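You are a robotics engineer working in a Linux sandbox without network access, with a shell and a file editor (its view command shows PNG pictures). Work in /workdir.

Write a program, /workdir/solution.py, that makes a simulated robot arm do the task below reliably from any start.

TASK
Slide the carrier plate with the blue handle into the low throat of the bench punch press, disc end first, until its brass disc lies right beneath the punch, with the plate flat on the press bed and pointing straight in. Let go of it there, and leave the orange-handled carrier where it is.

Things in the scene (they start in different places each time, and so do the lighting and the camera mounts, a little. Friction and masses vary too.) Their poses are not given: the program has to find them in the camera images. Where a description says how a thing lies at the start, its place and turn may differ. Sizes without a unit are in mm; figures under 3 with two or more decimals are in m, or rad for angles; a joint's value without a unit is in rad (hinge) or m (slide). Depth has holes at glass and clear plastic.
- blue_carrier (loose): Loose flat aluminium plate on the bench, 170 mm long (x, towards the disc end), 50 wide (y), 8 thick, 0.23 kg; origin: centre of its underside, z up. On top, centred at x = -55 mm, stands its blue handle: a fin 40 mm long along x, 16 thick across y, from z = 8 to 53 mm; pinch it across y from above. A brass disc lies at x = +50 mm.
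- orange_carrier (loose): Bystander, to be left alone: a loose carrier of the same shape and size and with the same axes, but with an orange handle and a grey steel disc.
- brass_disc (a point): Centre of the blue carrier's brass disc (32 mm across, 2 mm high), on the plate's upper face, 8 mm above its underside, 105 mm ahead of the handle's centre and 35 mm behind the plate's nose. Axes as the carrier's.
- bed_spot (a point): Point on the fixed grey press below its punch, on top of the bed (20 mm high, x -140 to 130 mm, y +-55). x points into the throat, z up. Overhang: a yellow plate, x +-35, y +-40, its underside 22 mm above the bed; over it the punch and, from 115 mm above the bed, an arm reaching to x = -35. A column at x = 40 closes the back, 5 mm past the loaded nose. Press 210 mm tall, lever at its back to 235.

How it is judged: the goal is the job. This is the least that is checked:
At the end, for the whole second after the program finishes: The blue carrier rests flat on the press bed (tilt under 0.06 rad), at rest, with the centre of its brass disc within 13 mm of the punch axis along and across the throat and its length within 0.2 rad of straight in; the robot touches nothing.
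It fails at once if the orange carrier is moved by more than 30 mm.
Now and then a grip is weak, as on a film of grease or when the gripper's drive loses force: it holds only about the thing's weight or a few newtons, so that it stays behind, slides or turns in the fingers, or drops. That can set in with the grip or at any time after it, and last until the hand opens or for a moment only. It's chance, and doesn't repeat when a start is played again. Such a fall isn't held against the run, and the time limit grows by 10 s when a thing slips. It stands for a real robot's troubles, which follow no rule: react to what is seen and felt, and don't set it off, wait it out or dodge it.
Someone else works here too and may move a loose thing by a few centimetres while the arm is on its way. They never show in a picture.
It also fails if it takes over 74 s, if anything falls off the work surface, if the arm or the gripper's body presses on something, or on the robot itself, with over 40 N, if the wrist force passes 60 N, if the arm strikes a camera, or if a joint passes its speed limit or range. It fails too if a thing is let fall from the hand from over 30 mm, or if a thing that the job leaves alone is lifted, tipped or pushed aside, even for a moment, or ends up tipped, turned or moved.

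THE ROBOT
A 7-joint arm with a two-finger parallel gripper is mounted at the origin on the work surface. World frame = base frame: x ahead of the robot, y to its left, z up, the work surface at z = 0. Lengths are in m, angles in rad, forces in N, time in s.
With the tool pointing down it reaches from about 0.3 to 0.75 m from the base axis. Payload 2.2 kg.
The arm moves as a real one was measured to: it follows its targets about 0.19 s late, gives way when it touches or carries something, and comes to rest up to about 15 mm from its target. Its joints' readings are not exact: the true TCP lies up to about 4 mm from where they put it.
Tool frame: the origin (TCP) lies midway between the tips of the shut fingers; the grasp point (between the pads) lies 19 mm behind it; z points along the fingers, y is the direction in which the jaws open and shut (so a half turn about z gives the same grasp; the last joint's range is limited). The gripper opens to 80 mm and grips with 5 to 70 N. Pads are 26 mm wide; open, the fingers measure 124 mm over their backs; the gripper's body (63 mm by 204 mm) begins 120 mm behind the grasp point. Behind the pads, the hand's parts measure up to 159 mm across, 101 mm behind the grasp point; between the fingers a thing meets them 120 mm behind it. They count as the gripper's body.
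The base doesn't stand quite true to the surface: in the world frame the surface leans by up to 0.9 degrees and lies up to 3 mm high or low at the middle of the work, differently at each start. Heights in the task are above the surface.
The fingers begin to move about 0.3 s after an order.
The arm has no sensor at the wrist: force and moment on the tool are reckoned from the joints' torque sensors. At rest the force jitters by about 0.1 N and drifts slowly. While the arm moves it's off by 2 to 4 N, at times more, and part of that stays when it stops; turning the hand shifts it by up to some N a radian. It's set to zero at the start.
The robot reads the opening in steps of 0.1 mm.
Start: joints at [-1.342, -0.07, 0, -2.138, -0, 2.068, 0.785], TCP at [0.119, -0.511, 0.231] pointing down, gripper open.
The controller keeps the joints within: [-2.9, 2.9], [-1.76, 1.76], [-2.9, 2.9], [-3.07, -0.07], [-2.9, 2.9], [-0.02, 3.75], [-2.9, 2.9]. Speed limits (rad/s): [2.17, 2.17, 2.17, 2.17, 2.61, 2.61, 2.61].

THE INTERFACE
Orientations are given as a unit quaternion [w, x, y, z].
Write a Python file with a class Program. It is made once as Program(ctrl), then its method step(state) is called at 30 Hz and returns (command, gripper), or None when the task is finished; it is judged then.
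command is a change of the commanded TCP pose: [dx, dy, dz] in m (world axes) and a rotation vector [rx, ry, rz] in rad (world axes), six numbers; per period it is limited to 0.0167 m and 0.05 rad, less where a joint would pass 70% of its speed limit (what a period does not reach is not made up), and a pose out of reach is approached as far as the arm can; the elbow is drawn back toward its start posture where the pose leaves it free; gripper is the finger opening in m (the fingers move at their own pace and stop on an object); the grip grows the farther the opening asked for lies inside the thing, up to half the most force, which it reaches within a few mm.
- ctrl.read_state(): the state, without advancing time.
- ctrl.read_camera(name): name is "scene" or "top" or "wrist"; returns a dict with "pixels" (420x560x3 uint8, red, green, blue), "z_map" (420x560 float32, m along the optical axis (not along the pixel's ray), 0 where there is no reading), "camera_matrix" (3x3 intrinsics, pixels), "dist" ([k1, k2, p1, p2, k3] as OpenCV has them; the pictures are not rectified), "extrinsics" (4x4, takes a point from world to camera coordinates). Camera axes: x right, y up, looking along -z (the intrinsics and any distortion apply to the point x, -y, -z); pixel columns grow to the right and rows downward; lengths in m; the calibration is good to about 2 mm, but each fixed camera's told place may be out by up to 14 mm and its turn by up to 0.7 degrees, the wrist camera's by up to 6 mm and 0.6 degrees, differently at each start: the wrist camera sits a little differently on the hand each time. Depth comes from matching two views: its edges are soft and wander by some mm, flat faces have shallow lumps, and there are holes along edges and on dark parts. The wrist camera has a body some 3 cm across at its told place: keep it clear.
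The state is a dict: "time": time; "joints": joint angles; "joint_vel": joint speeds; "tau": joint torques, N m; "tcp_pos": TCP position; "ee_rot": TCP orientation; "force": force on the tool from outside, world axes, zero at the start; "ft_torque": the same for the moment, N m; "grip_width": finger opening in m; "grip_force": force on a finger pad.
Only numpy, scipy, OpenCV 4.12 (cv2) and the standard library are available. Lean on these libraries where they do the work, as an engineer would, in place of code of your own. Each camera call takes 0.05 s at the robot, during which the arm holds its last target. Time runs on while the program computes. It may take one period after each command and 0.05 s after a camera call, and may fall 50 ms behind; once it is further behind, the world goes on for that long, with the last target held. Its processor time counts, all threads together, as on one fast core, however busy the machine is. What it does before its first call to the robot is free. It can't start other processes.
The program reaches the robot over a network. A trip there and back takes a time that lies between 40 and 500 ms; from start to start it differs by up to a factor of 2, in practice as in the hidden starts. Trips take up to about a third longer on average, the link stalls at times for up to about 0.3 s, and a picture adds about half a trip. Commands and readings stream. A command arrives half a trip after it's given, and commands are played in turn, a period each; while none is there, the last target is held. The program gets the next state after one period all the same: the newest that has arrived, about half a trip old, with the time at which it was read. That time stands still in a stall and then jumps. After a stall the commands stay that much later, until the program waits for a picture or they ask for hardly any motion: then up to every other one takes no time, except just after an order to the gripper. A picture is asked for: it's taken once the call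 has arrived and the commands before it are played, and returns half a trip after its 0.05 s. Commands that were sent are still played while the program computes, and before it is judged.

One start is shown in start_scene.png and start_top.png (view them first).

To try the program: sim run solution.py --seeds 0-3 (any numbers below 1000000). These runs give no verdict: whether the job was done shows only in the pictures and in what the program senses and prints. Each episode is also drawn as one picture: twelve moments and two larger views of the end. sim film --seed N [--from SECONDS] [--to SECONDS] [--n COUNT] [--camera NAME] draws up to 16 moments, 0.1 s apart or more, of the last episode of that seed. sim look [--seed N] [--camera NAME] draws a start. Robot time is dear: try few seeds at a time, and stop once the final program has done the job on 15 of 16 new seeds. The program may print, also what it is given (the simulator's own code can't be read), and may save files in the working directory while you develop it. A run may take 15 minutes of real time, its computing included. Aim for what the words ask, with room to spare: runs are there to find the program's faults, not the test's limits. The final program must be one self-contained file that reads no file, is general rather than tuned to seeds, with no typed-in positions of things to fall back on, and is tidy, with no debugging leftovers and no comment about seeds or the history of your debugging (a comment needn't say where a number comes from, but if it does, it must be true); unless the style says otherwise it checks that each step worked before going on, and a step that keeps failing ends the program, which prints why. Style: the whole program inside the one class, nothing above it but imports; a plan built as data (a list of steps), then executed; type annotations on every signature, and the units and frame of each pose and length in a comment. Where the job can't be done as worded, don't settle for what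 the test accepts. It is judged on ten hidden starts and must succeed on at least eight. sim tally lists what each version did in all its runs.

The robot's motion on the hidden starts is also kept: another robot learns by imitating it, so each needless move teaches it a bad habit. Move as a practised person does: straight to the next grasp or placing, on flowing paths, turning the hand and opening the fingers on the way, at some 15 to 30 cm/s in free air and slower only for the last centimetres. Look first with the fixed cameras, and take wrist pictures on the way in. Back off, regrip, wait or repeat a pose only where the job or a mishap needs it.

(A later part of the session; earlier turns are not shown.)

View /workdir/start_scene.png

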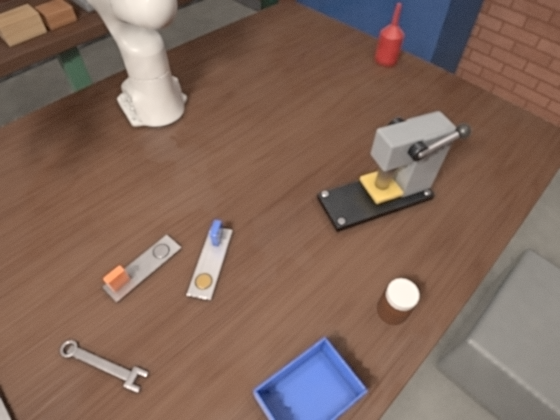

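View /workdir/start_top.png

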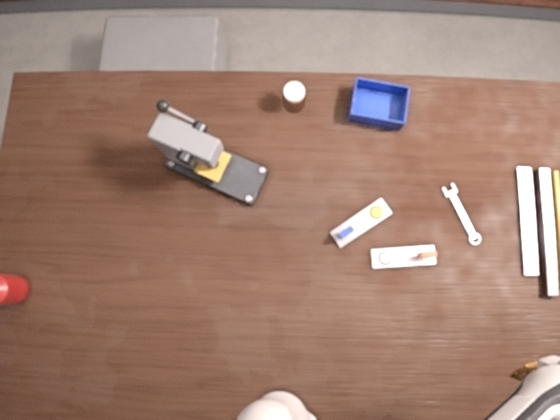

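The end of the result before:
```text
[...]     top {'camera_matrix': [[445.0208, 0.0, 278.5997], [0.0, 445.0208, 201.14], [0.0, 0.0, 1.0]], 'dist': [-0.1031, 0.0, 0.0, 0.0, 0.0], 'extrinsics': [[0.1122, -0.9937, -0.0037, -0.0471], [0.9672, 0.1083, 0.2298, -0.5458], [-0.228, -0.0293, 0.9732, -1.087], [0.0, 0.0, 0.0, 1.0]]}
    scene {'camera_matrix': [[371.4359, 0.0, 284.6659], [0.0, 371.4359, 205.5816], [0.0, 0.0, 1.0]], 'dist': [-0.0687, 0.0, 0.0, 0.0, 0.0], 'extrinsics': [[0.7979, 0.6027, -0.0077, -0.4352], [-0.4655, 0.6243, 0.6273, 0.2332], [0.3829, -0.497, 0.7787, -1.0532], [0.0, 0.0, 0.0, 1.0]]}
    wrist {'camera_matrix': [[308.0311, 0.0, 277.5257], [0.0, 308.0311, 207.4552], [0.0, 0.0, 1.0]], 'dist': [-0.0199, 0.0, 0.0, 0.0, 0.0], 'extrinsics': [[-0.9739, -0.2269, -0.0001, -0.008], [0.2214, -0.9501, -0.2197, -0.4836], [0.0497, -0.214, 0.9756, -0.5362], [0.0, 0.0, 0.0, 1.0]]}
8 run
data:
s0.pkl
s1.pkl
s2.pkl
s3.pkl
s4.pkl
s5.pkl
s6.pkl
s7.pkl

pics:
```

```bash
cd /workdir; cat > view.py <<'E'
import pickle,numpy as np,cv2
D=[pickle.load(open(f'data/s{k}.pkl','rb')) for k in range(8)]
for n in('top','scene'):
    im=[d[n]['pixels'] for d in D]+[D[0]['wrist']['pixels']]
    cv2.imwrite(f'pics/all_{n}.png',np.vstack([np.hstack(im[i*3:i*3+3]) for i in range(3)])[...,::-1])
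E
python3 view.py; python3 -c "import matplotlib"
```

View /workdir/pics/all_top.png

View /workdir/pics/all_scene.png

```text
Traceback (most recent call last):
  File "<string>", line 1, in <module>
    import matplotlib
ModuleNotFoundError: No module named 'matplotlib'
```

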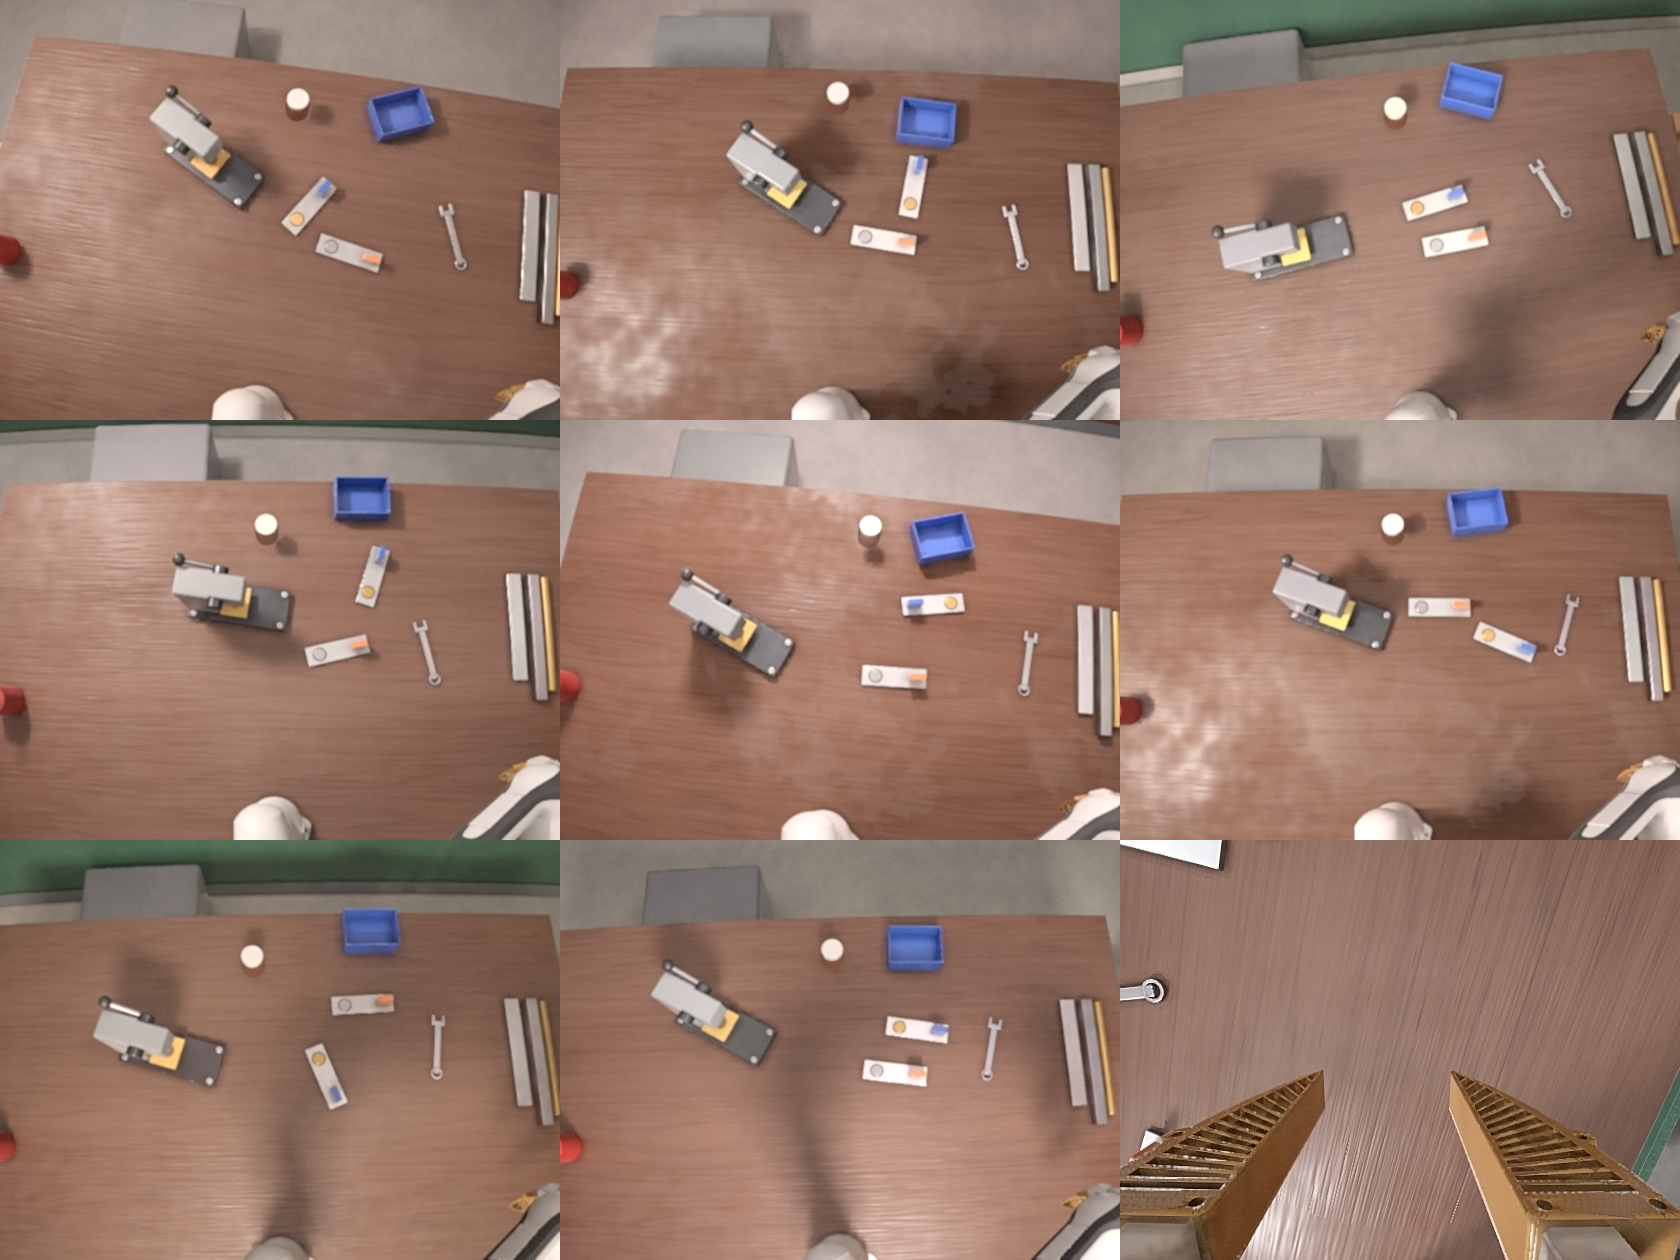

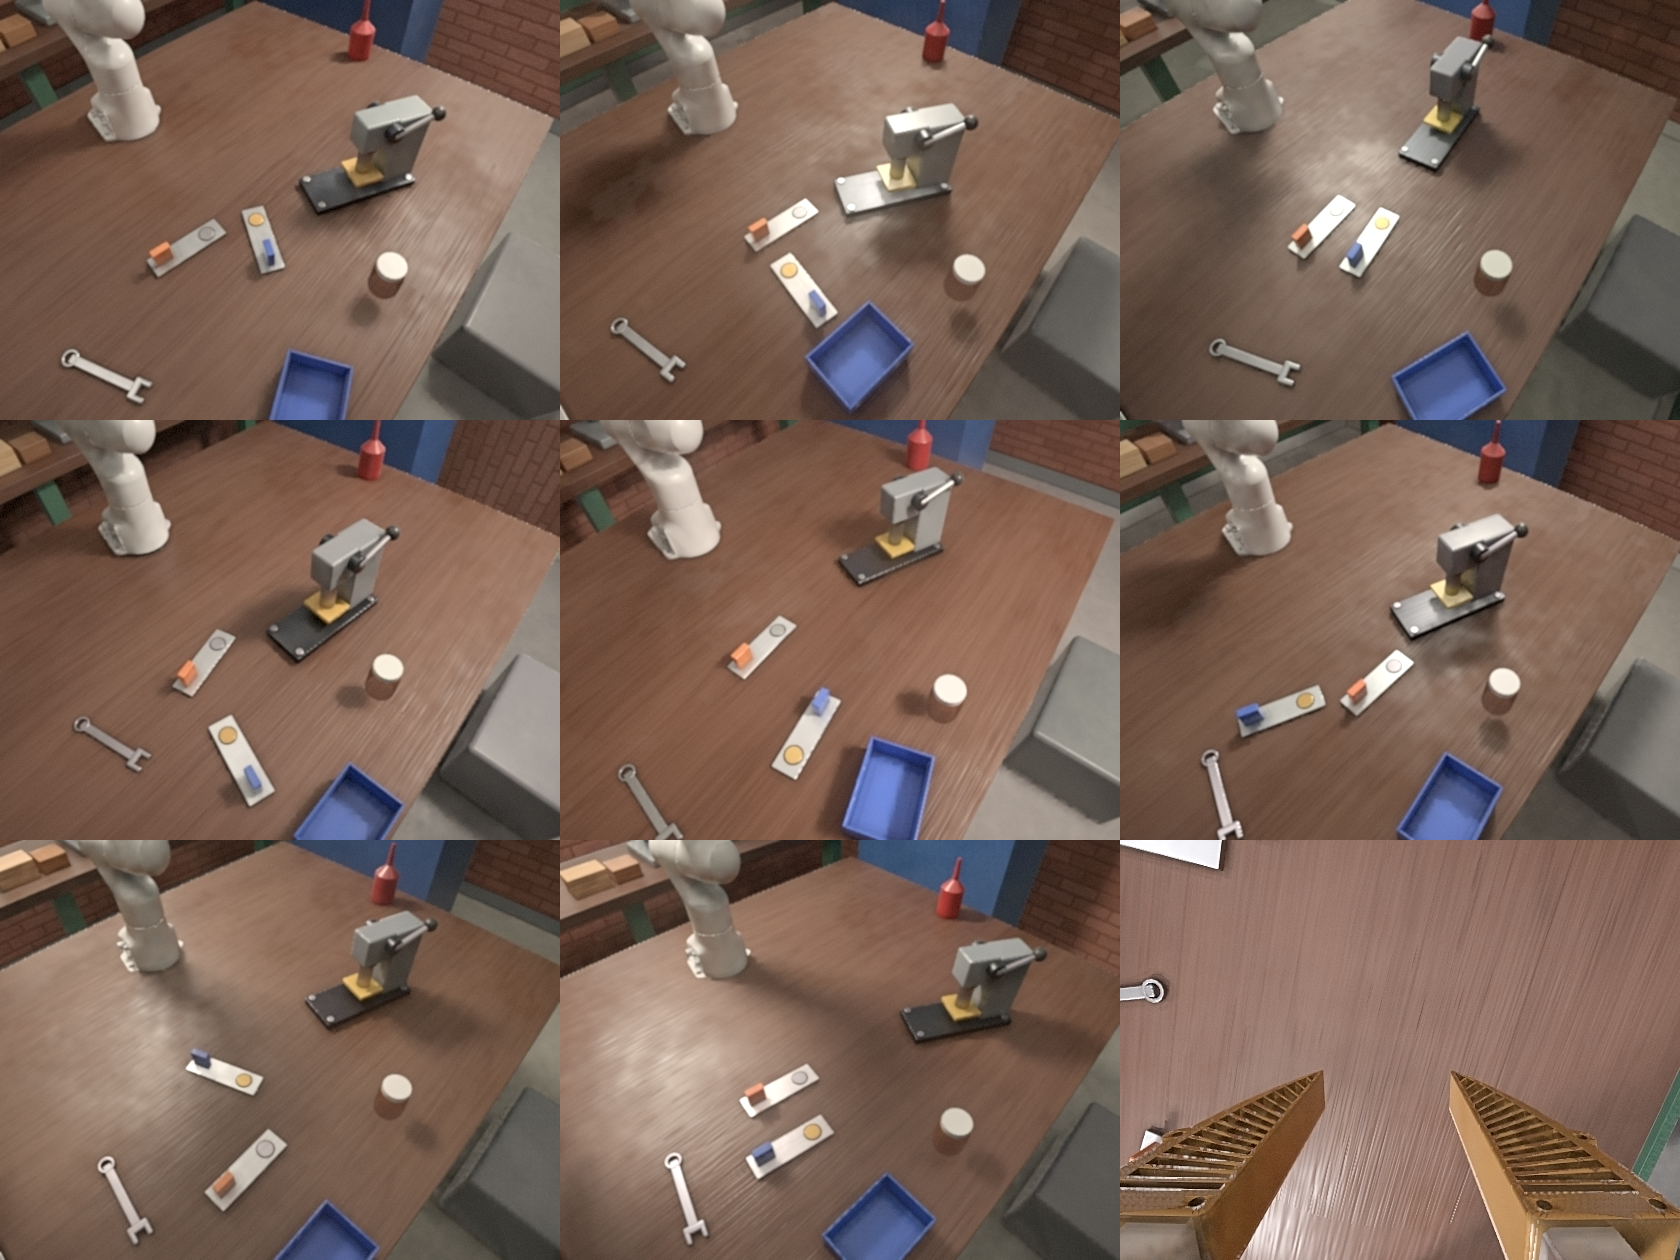

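```bash
cd /workdir; cat > util.py <<'E'
import pickle,numpy as np,cv2
from scipy.spatial.transform import Rotation as R
def cloud(c):
    h,w=c['z_map'].shape
    uv=np.stack(np.meshgrid(np.arange(w),np.arange(h)),-1).reshape(-1,1,2).astype(np.float32)
    n=cv2.undistortPoints(uv,np.array(c['camera_matrix']),np.array(c['dist'])).reshape(h,w,2)
    z=c['z_map']; P=np.stack([n[...,0]*z,-n[...,1]*z,-z],-1)
    T=np.linalg.inv(c['extrinsics']); return P@T[:3,:3].T+T[:3,3]
def hm(c,lo=-.02,hi=.07):
    P=cloud(c); v=np.clip((P[...,2]-lo)/(hi-lo),0,1)
    im=cv2.applyColorMap((v*255).astype(np.uint8),cv2.COLORMAP_TURBO); im[c['z_map']==0]=0
    return im
E
cat > view.py <<'E'
from util import *
D=[pickle.load(open(f'data/s{k}.pkl','rb')) for k in range(8)]
im=[hm(D[k][n]) for k in (0,1,4) for n in('top','scene','wrist')]
cv2.imwrite('pics/h.png',np.vstack([np.hstack(im[i*3:i*3+3]) for i in range(3)]))
for d in D[:3]:
    s=d['st'];T=np.eye(4);T[:3,:3]=R.from_quat(s['ee_rot'],scalar_first=True).as_matrix();T[:3,3]=s['tcp_pos']
    print(np.round(np.linalg.inv(T)@np.linalg.inv(d['wrist']['extrinsics']),4))
print(np.round(T,3)); print(np.linalg.inv(d['top']['extrinsics'])[:3,3],np.linalg.inv(d['scene']['extrinsics'])[:3,3])
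E
python3 view.py
```

View /workdir/pics/h.png

```text
[[-0.000e+00  9.754e-01  2.206e-01  6.470e-02]
 [ 1.000e+00 -0.000e+00  1.000e-04  8.100e-03]
 [ 1.000e-04  2.206e-01 -9.754e-01 -1.852e-01]
 [ 0.000e+00  0.000e+00  0.000e+00  1.000e+00]]
[[ 0.000e+00  9.754e-01  2.206e-01  6.470e-02]
 [ 1.000e+00 -0.000e+00  1.000e-04  8.000e-03]
 [ 1.000e-04  2.206e-01 -9.754e-01 -1.852e-01]
 [ 0.000e+00  0.000e+00  0.000e+00  1.000e+00]]
[[ 0.000e+00  9.754e-01  2.206e-01  6.470e-02]
 [ 1.000e+00 -0.000e+00  1.000e-04  8.000e-03]
 [ 1.000e-04  2.206e-01 -9.754e-01 -1.852e-01]
 [ 0.000e+00  0.000e+00  0.000e+00  1.000e+00]]
[[ 0.227 -0.974  0.     0.119]
 [-0.974 -0.227 -0.001 -0.511]
 [ 0.001 -0.    -1.     0.232]
 [ 0.     0.     0.     1.   ]]
[0.32538312 0.02083478 1.17593945] [ 0.88700746 -0.38790804  0.69045572]
```

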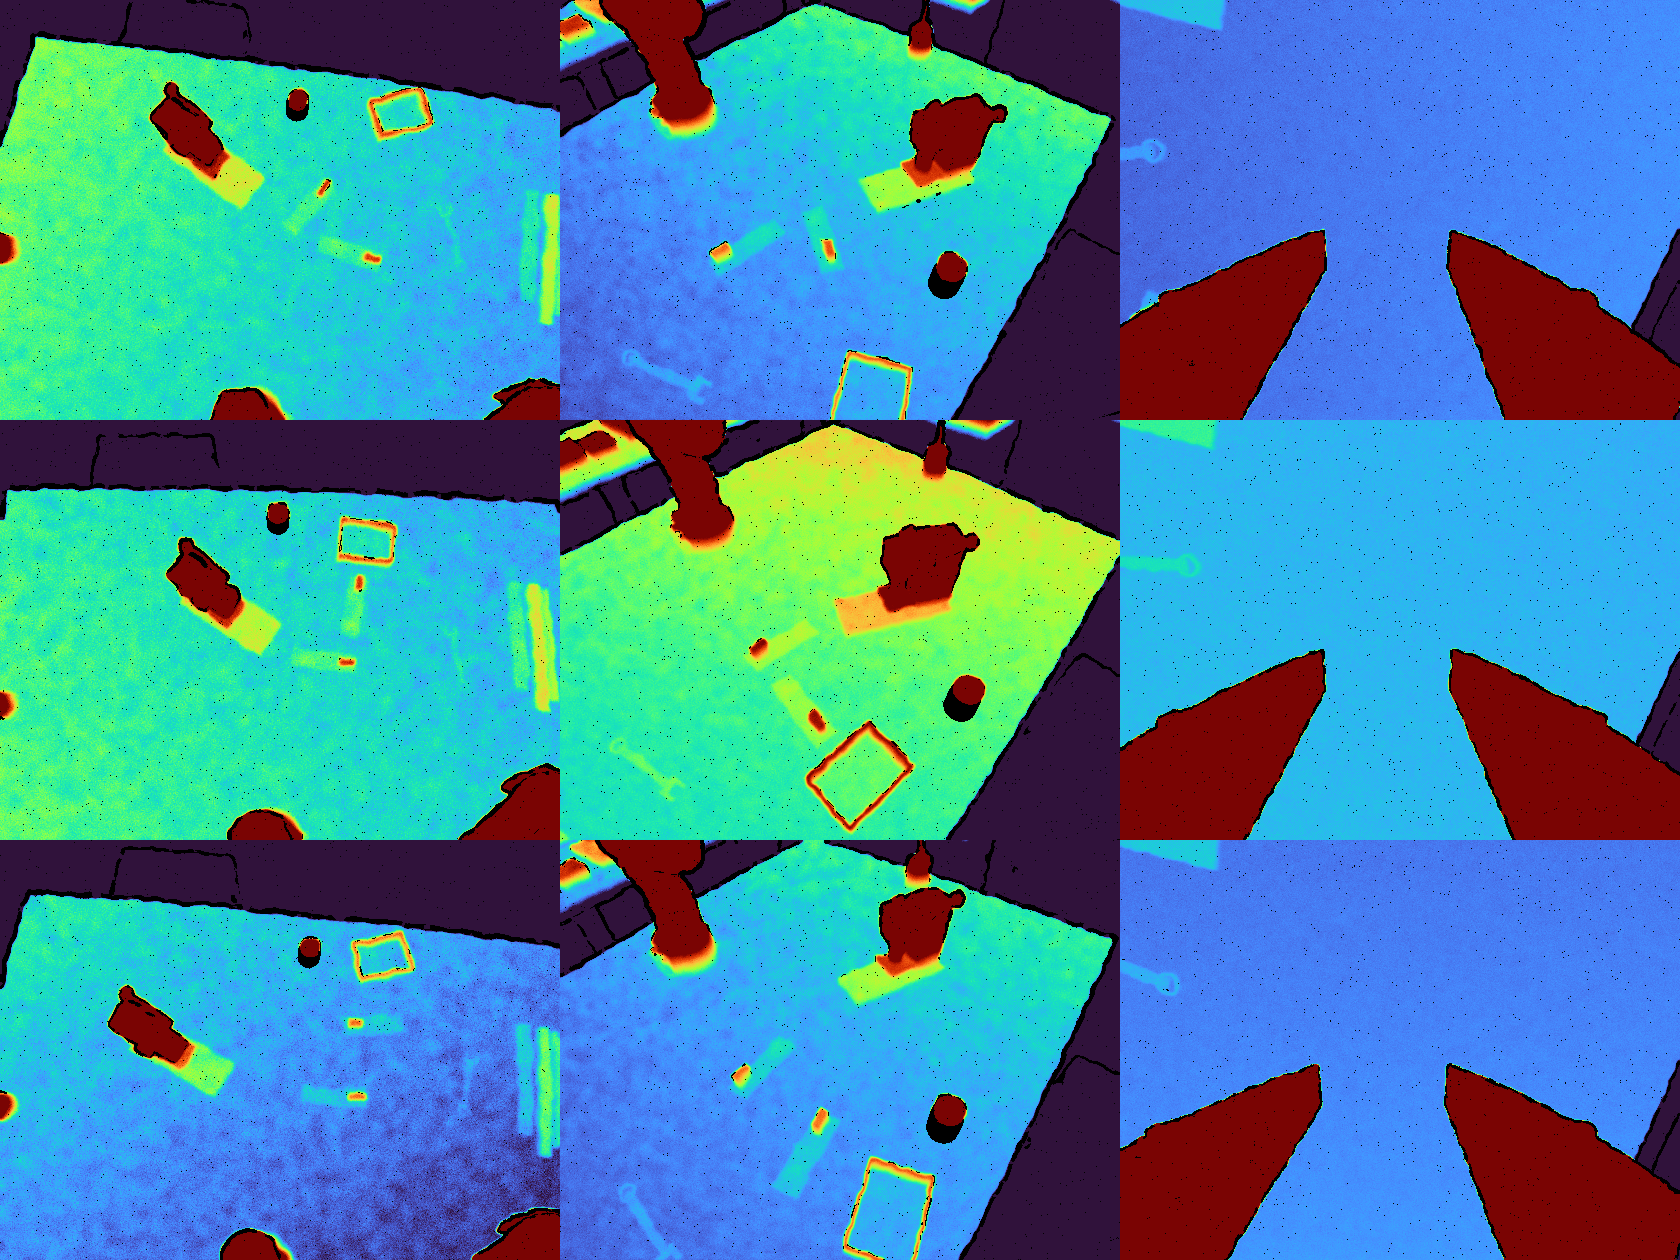

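```bash
cd /workdir; cat >> util.py <<'E'
DH=[(0,.333,0),(0,0,-np.pi/2),(0,.316,np.pi/2),(.0825,0,np.pi/2),(-.0825,.384,-np.pi/2),(0,0,np.pi/2),(.088,0,np.pi/2)]
def fk(q):
    T=np.eye(4)
    for (a,d,al),t in zip(DH,q):
        c,s,ca,sa=np.cos(t),np.sin(t),np.cos(al),np.sin(al)
        T=T@np.array([[c,-s,0,a],[s*ca,c*ca,-sa,-d*sa],[s*sa,c*sa,ca,d*ca],[0,0,0,1]])
    return T
def pose(s):
    T=np.eye(4);T[:3,:3]=R.from_quat(s['ee_rot'],scalar_first=True).as_matrix();T[:3,3]=s['tcp_pos'];return T
def plane(P,ok):
    Q=P[::4,::4][ok[::4,::4]];Q=Q[(abs(Q[:,2])<.04)&(np.hypot(Q[:,0],Q[:,1])<.85)]
    A=np.c_[Q[:,:2],np.ones(len(Q))];w=np.array([0,0,np.median(Q[:,2])])
    for t in(.02,.008,.004,.003):
        k=abs(A@w-Q[:,2])<t;w=np.linalg.lstsq(A[k],Q[k,2],rcond=None)[0]
    return w
E
cat > view.py <<'E'
from util import *
D=[pickle.load(open(f'data/s{k}.pkl','rb')) for k in range(8)]
s=D[0]['st'];print(np.round(np.linalg.inv(fk(s['joints']))@pose(s),4))
ims=[]
for d in D:
  for n in('top','scene'):
    c=d[n];P=cloud(c);ok=c['z_map']>0;w=plane(P,ok);h=P[...,2]-P[...,:2]@w[:2]-w[2]
    hsv=cv2.cvtColor(c['pixels'],cv2.COLOR_RGB2HSV)
    y=ok&(hsv[...,0]>14)&(hsv[...,0]<35)&(hsv[...,1]>80)&(h>.035)&(h<.07)&(P[...,1]>0)
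    b=ok&(hsv[...,0]>100)&(hsv[...,0]<130)&(hsv[...,1]>70)&(h>.02)&(h<.07)
    N,L,S,C=cv2.connectedComponentsWithStats(b.astype(np.uint8))
    print(n,np.round(w,4),'yellow',y.sum(),np.round(np.median(P[y],0),3),np.round(np.median(h[y]),4),np.median(hsv[y],0),[(int(S[i,4]),np.round(P[L==i].mean(0)[:2],3).tolist(),round(h[L==i].max(),3).item()) for i in range(1,N) if S[i,4]>15 and np.hypot(*P[L==i].mean(0)[:2])<.9])
    if n=='top':
        im=cv2.applyColorMap((np.clip((h+.005)/.06,0,1)*255).astype(np.uint8),cv2.COLORMAP_TURBO);im[~ok]=0
        ims.append(np.hstack([cv2.resize(a[60:290,90:440],None,fx=2.3,fy=2.3) for a in(im,c['pixels'][...,::-1])]))
cv2.imwrite('pics/h.png',np.vstack([ims[1],ims[7]]))
E
python3 view.py
```

View /workdir/pics/h.png

```text
[[ 0.7074  0.7068 -0.     -0.    ]
 [-0.7068  0.7074 -0.     -0.    ]
 [-0.      0.      1.      0.3123]
 [ 0.      0.      0.      1.    ]]
top [0.004  0.0133 0.0066] yellow 419 [0.614 0.205 0.064] 0.0519 [ 16. 122. 207.] [(1034, [0.84, -0.267], 0.054), (55, [0.601, -0.088], 0.056)]
scene [0.0005 0.0199 0.0011] yellow 751 [0.634 0.211 0.058] 0.0524 [ 18. 125. 136.] [(117, [0.592, -0.086], 0.056), (907, [0.804, -0.223], 0.057)]
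top [-0.0049  0.0083  0.0113] yellow 354 [0.562 0.129 0.06 ] 0.0505 [ 22. 110. 255.] [(927, [0.78, -0.252], 0.056), (57, [0.658, -0.218], 0.056)]
scene [-0.0055  0.0171  0.0222] yellow 248 [0.601 0.138 0.075] 0.0536 [ 20.   91.  137.5] [(43, [0.657, -0.221], 0.054), (1585, [0.776, -0.237], 0.059)]
top [-0.015   0.009   0.0017] yellow 351 [0.436 0.257 0.048] 0.0507 [ 26. 103. 255.] [(980, [0.838, -0.248], 0.055), (69, [0.55, -0.154], 0.053)]
scene [-0.0101  0.0039 -0.0018] yellow 557 [0.488 0.256 0.046] 0.052 [ 22. 118. 146.] [(102, [0.569, -0.173], 0.055), (1360, [0.85, -0.233], 0.057)]
top [ 0.0108 -0.0048 -0.0053] yellow 304 [0.552 0.094 0.053] 0.0524 [ 17.  122.5 174.5] [(45, [0.721, -0.292], 0.053)]
scene [ 0.017   0.0003 -0.0173] yellow 756 [0.592 0.1   0.045] 0.0522 [ 18. 132. 159.] [(1015, [0.874, -0.19], 0.057), (132, [0.721, -0.281], 0.056)]
top [ 0.0158  0.0112 -0.0101] yellow 309 [0.475 0.254 0.052] 0.0513 [ 18. 115. 218.] [(955, [0.826, -0.244], 0.053), (63, [0.625, -0.182], 0.057)]
scene [0.0007 0.0159 0.0001] yellow 591 [0.506 0.276 0.058] 0.0529 [ 19. 127. 180.] [(143, [0.622, -0.176], 0.053), (1371, [0.796, -0.222], 0.059)]
top [-0.0015  0.0127 -0.0009] yellow 352 [0.546 0.139 0.051] 0.0507 [ 24. 102. 255.] [(930, [0.854, -0.238], 0.055), (68, [0.466, -0.353], 0.057)]
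scene [-0.0048  0.0069  0.0023] yellow 416 [0.584 0.148 0.055] 0.0541 [ 20.   98.  112.5] [(273, [0.477, -0.362], 0.056), (1214, [0.853, -0.208], 0.062)]
top [-0.0077 -0.0045  0.0104] yellow 439 [0.519 0.259 0.055] 0.05 [ 18. 122. 251.] []
scene [-0.0066  0.0055  0.0125] yellow 556 [0.557 0.268 0.063] 0.0526 [ 19.  129.  169.5] [(823, [0.866, -0.222], 0.057)]
top [-0.0123 -0.0002 -0.0056] yellow 412 [0.608 0.293 0.037] 0.0503 [ 18. 116. 243.] [(957, [0.828, -0.235], 0.057), (49, [0.585, -0.281], 0.057)]
scene [-0.0162 -0.0043  0.0184] yellow 563 [0.634 0.297 0.059] 0.052 [ 19. 131. 162.] [(43, [0.593, -0.286], 0.054), (1244, [0.812, -0.204], 0.059)]
```

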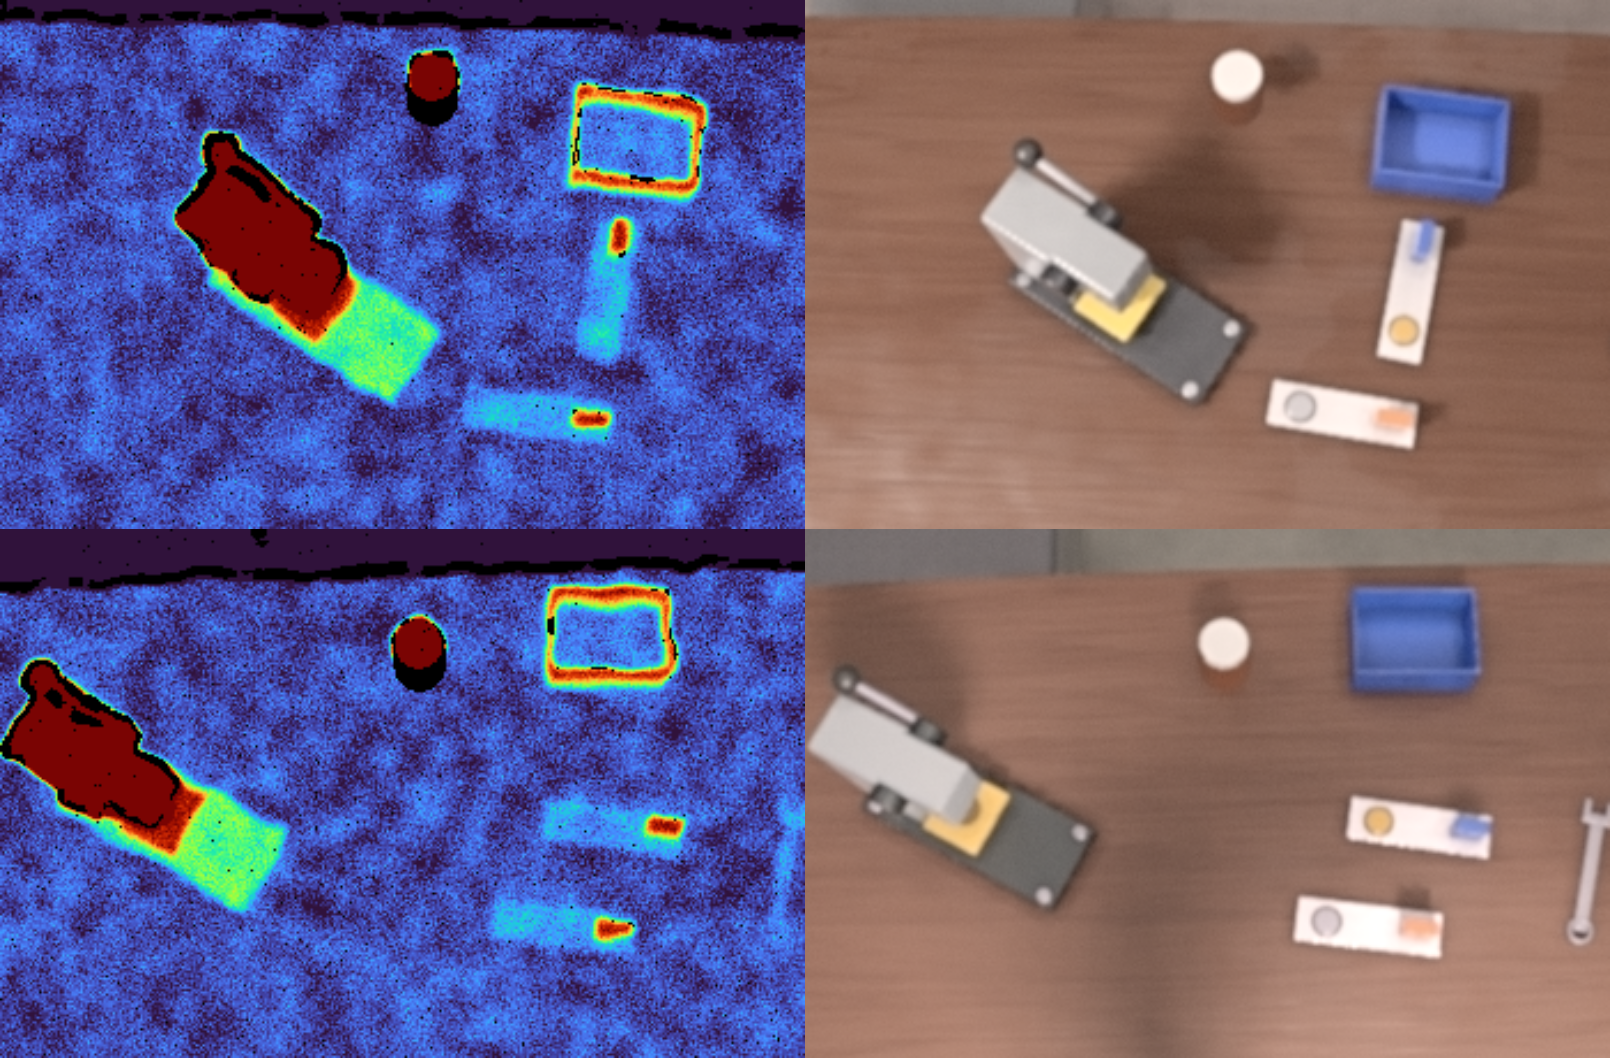

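```bash
cd /workdir; for s in $(seq 8 31); do sim look --seed $s --camera top; done | tail -2; ls pics | head -40; sim tally
```

```bash
cd /workdir; cat > view.py <<'E'
from util import *
D=[pickle.load(open(f'data/s{k}.pkl','rb')) for k in range(8)]
for d in D:
  for n in('top','scene'):
    c=d[n];P=cloud(c);ok=c['z_map']>0;w=plane(P,ok);h=P[...,2]-P[...,:2]@w[:2]-w[2]
    hsv=cv2.cvtColor(c['pixels'],cv2.COLOR_RGB2HSV)
    f=c['pixels'].astype(float); bl=(f[...,2]-f[...,0])/(f[...,2]+f[...,0]+1)
    b=ok&(h>.03)&(h<.07)
    N,L,S,C=cv2.connectedComponentsWithStats(b.astype(np.uint8))
    print(n,[(int(S[i,4]),np.round(P[L==i].mean(0)[:2],3).tolist(),np.median(hsv[L==i],0).tolist(),round(np.median(bl[L==i]),2).item()) for i in range(1,N) if 15<S[i,4]<350 and .3<P[L==i].mean(0)[0]<.8 and -.45<P[L==i].mean(0)[1]<0])
    if n=='top': print('   top h',np.percentile(h[ok&(h>.19)&(h<.225)&(P[...,1]>0)&(P[...,0]>.3)],[10,50,90]))
E
python3 view.py
```

```text
picture: /workdir/pics/look_23.png
picture: /workdir/pics/look_24.png
all_scene.png
all_top.png
h.png
look_1.png
look_10.png
look_11.png
look_12.png
look_13.png
look_14.png
look_15.png
look_16.png
look_17.png
look_18.png
look_19.png
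look_2.png
look_20.png
look_21.png
look_22.png
look_23.png
look_24.png
look_3.png
look_4.png
look_5.png
look_6.png
look_7.png
look_8.png
look_9.png
version 1, grab.py: 8 runs, on seeds 0-7; peak wrist force 0 N, highest fall 0 mm, largest shift of a thing to be left alone 0 mm
The program as it stands hasn't run.
```

```text
top [(94, [0.599, -0.086], [117.0, 77.5, 185.5], 0.18), (127, [0.436, -0.231], [10.0, 111.0, 240.0], -0.28)]
   top h [0.1990142  0.20867021 0.21210219]
scene [(192, [0.589, -0.083], [114.0, 77.0, 172.5], 0.18), (244, [0.425, -0.227], [11.0, 140.0, 188.0], -0.38)]
top [(101, [0.661, -0.218], [116.0, 76.0, 205.0], 0.17), (99, [0.446, -0.181], [11.0, 97.0, 247.0], -0.24)]
   top h [0.19883169 0.20835169 0.21180274]
scene [(203, [0.447, -0.183], [11.0, 122.0, 192.0], -0.31), (242, [0.656, -0.221], [117.0, 48.0, 180.0], 0.1)]
top [(118, [0.547, -0.153], [114.0, 76.0, 227.0], 0.17), (91, [0.431, -0.19], [12.0, 97.0, 249.0], -0.23)]
   top h [0.19985924 0.20844158 0.21170404]
scene [(215, [0.449, -0.209], [10.0, 119.0, 169.0], -0.3), (218, [0.566, -0.169], [113.0, 69.5, 173.0], 0.16)]
top [(92, [0.72, -0.291], [116.0, 70.0, 187.0], 0.16), (93, [0.472, -0.227], [10.0, 113.0, 242.0], -0.28)]
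   top h [0.19880589 0.20907037 0.21253448]
scene [(225, [0.474, -0.218], [10.0, 139.0, 216.0], -0.37), (258, [0.72, -0.281], [114.0, 71.0, 170.0], 0.16)]
top [(105, [0.626, -0.182], [116.0, 78.0, 218.0], 0.18), (127, [0.431, -0.201], [11.0, 98.0, 249.0], -0.24)]
   top h [0.19997397 0.20911348 0.21230756]
scene [(209, [0.424, -0.194], [11.0, 133.0, 235.0], -0.35), (247, [0.62, -0.177], [115.0, 75.0, 205.0], 0.17)]
top [(92, [0.587, -0.179], [10.0, 102.0, 249.0], -0.25), (115, [0.467, -0.35], [115.0, 78.0, 221.0], 0.18)]
   top h [0.19868261 0.20731903 0.21108104]
scene [(245, [0.594, -0.186], [9.0, 123.0, 195.0], -0.32), (278, [0.476, -0.361], [114.0, 110.0, 152.0], 0.27)]
top [(124, [0.672, -0.297], [10.0, 121.0, 198.0], -0.31), (108, [0.422, -0.155], [121.0, 50.5, 153.0], 0.11)]
   top h [0.19940661 0.2079303  0.21129323]
scene [(152, [0.431, -0.156], [120.0, 40.0, 121.0], 0.08), (285, [0.679, -0.298], [11.0, 119.0, 184.0], -0.3)]
top [(113, [0.586, -0.28], [117.0, 66.0, 203.0], 0.15), (108, [0.468, -0.21], [9.0, 87.5, 249.0], -0.21)]
   top h [0.19884384 0.20918392 0.21261662]
scene [(235, [0.472, -0.218], [9.0, 110.0, 180.0], -0.27), (300, [0.59, -0.284], [119.0, 49.5, 147.5], 0.11)]
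```

```bash
cd /workdir; python3 - <<'E'
import cv2,numpy as np
im=[]
for i in range(1,25):
    a=cv2.imread(f'pics/look_{i}.png'); a=cv2.resize(a,(560,420))[50:320,90:490].copy(); cv2.putText(a,str(i+7),(5,260),0,1,(255,255,255),2); im.append(a)
cv2.imwrite('pics/h.png',np.vstack([np.hstack(im[i*4:i*4+4]) for i in range(6)]))
E
```

View /workdir/pics/h.png

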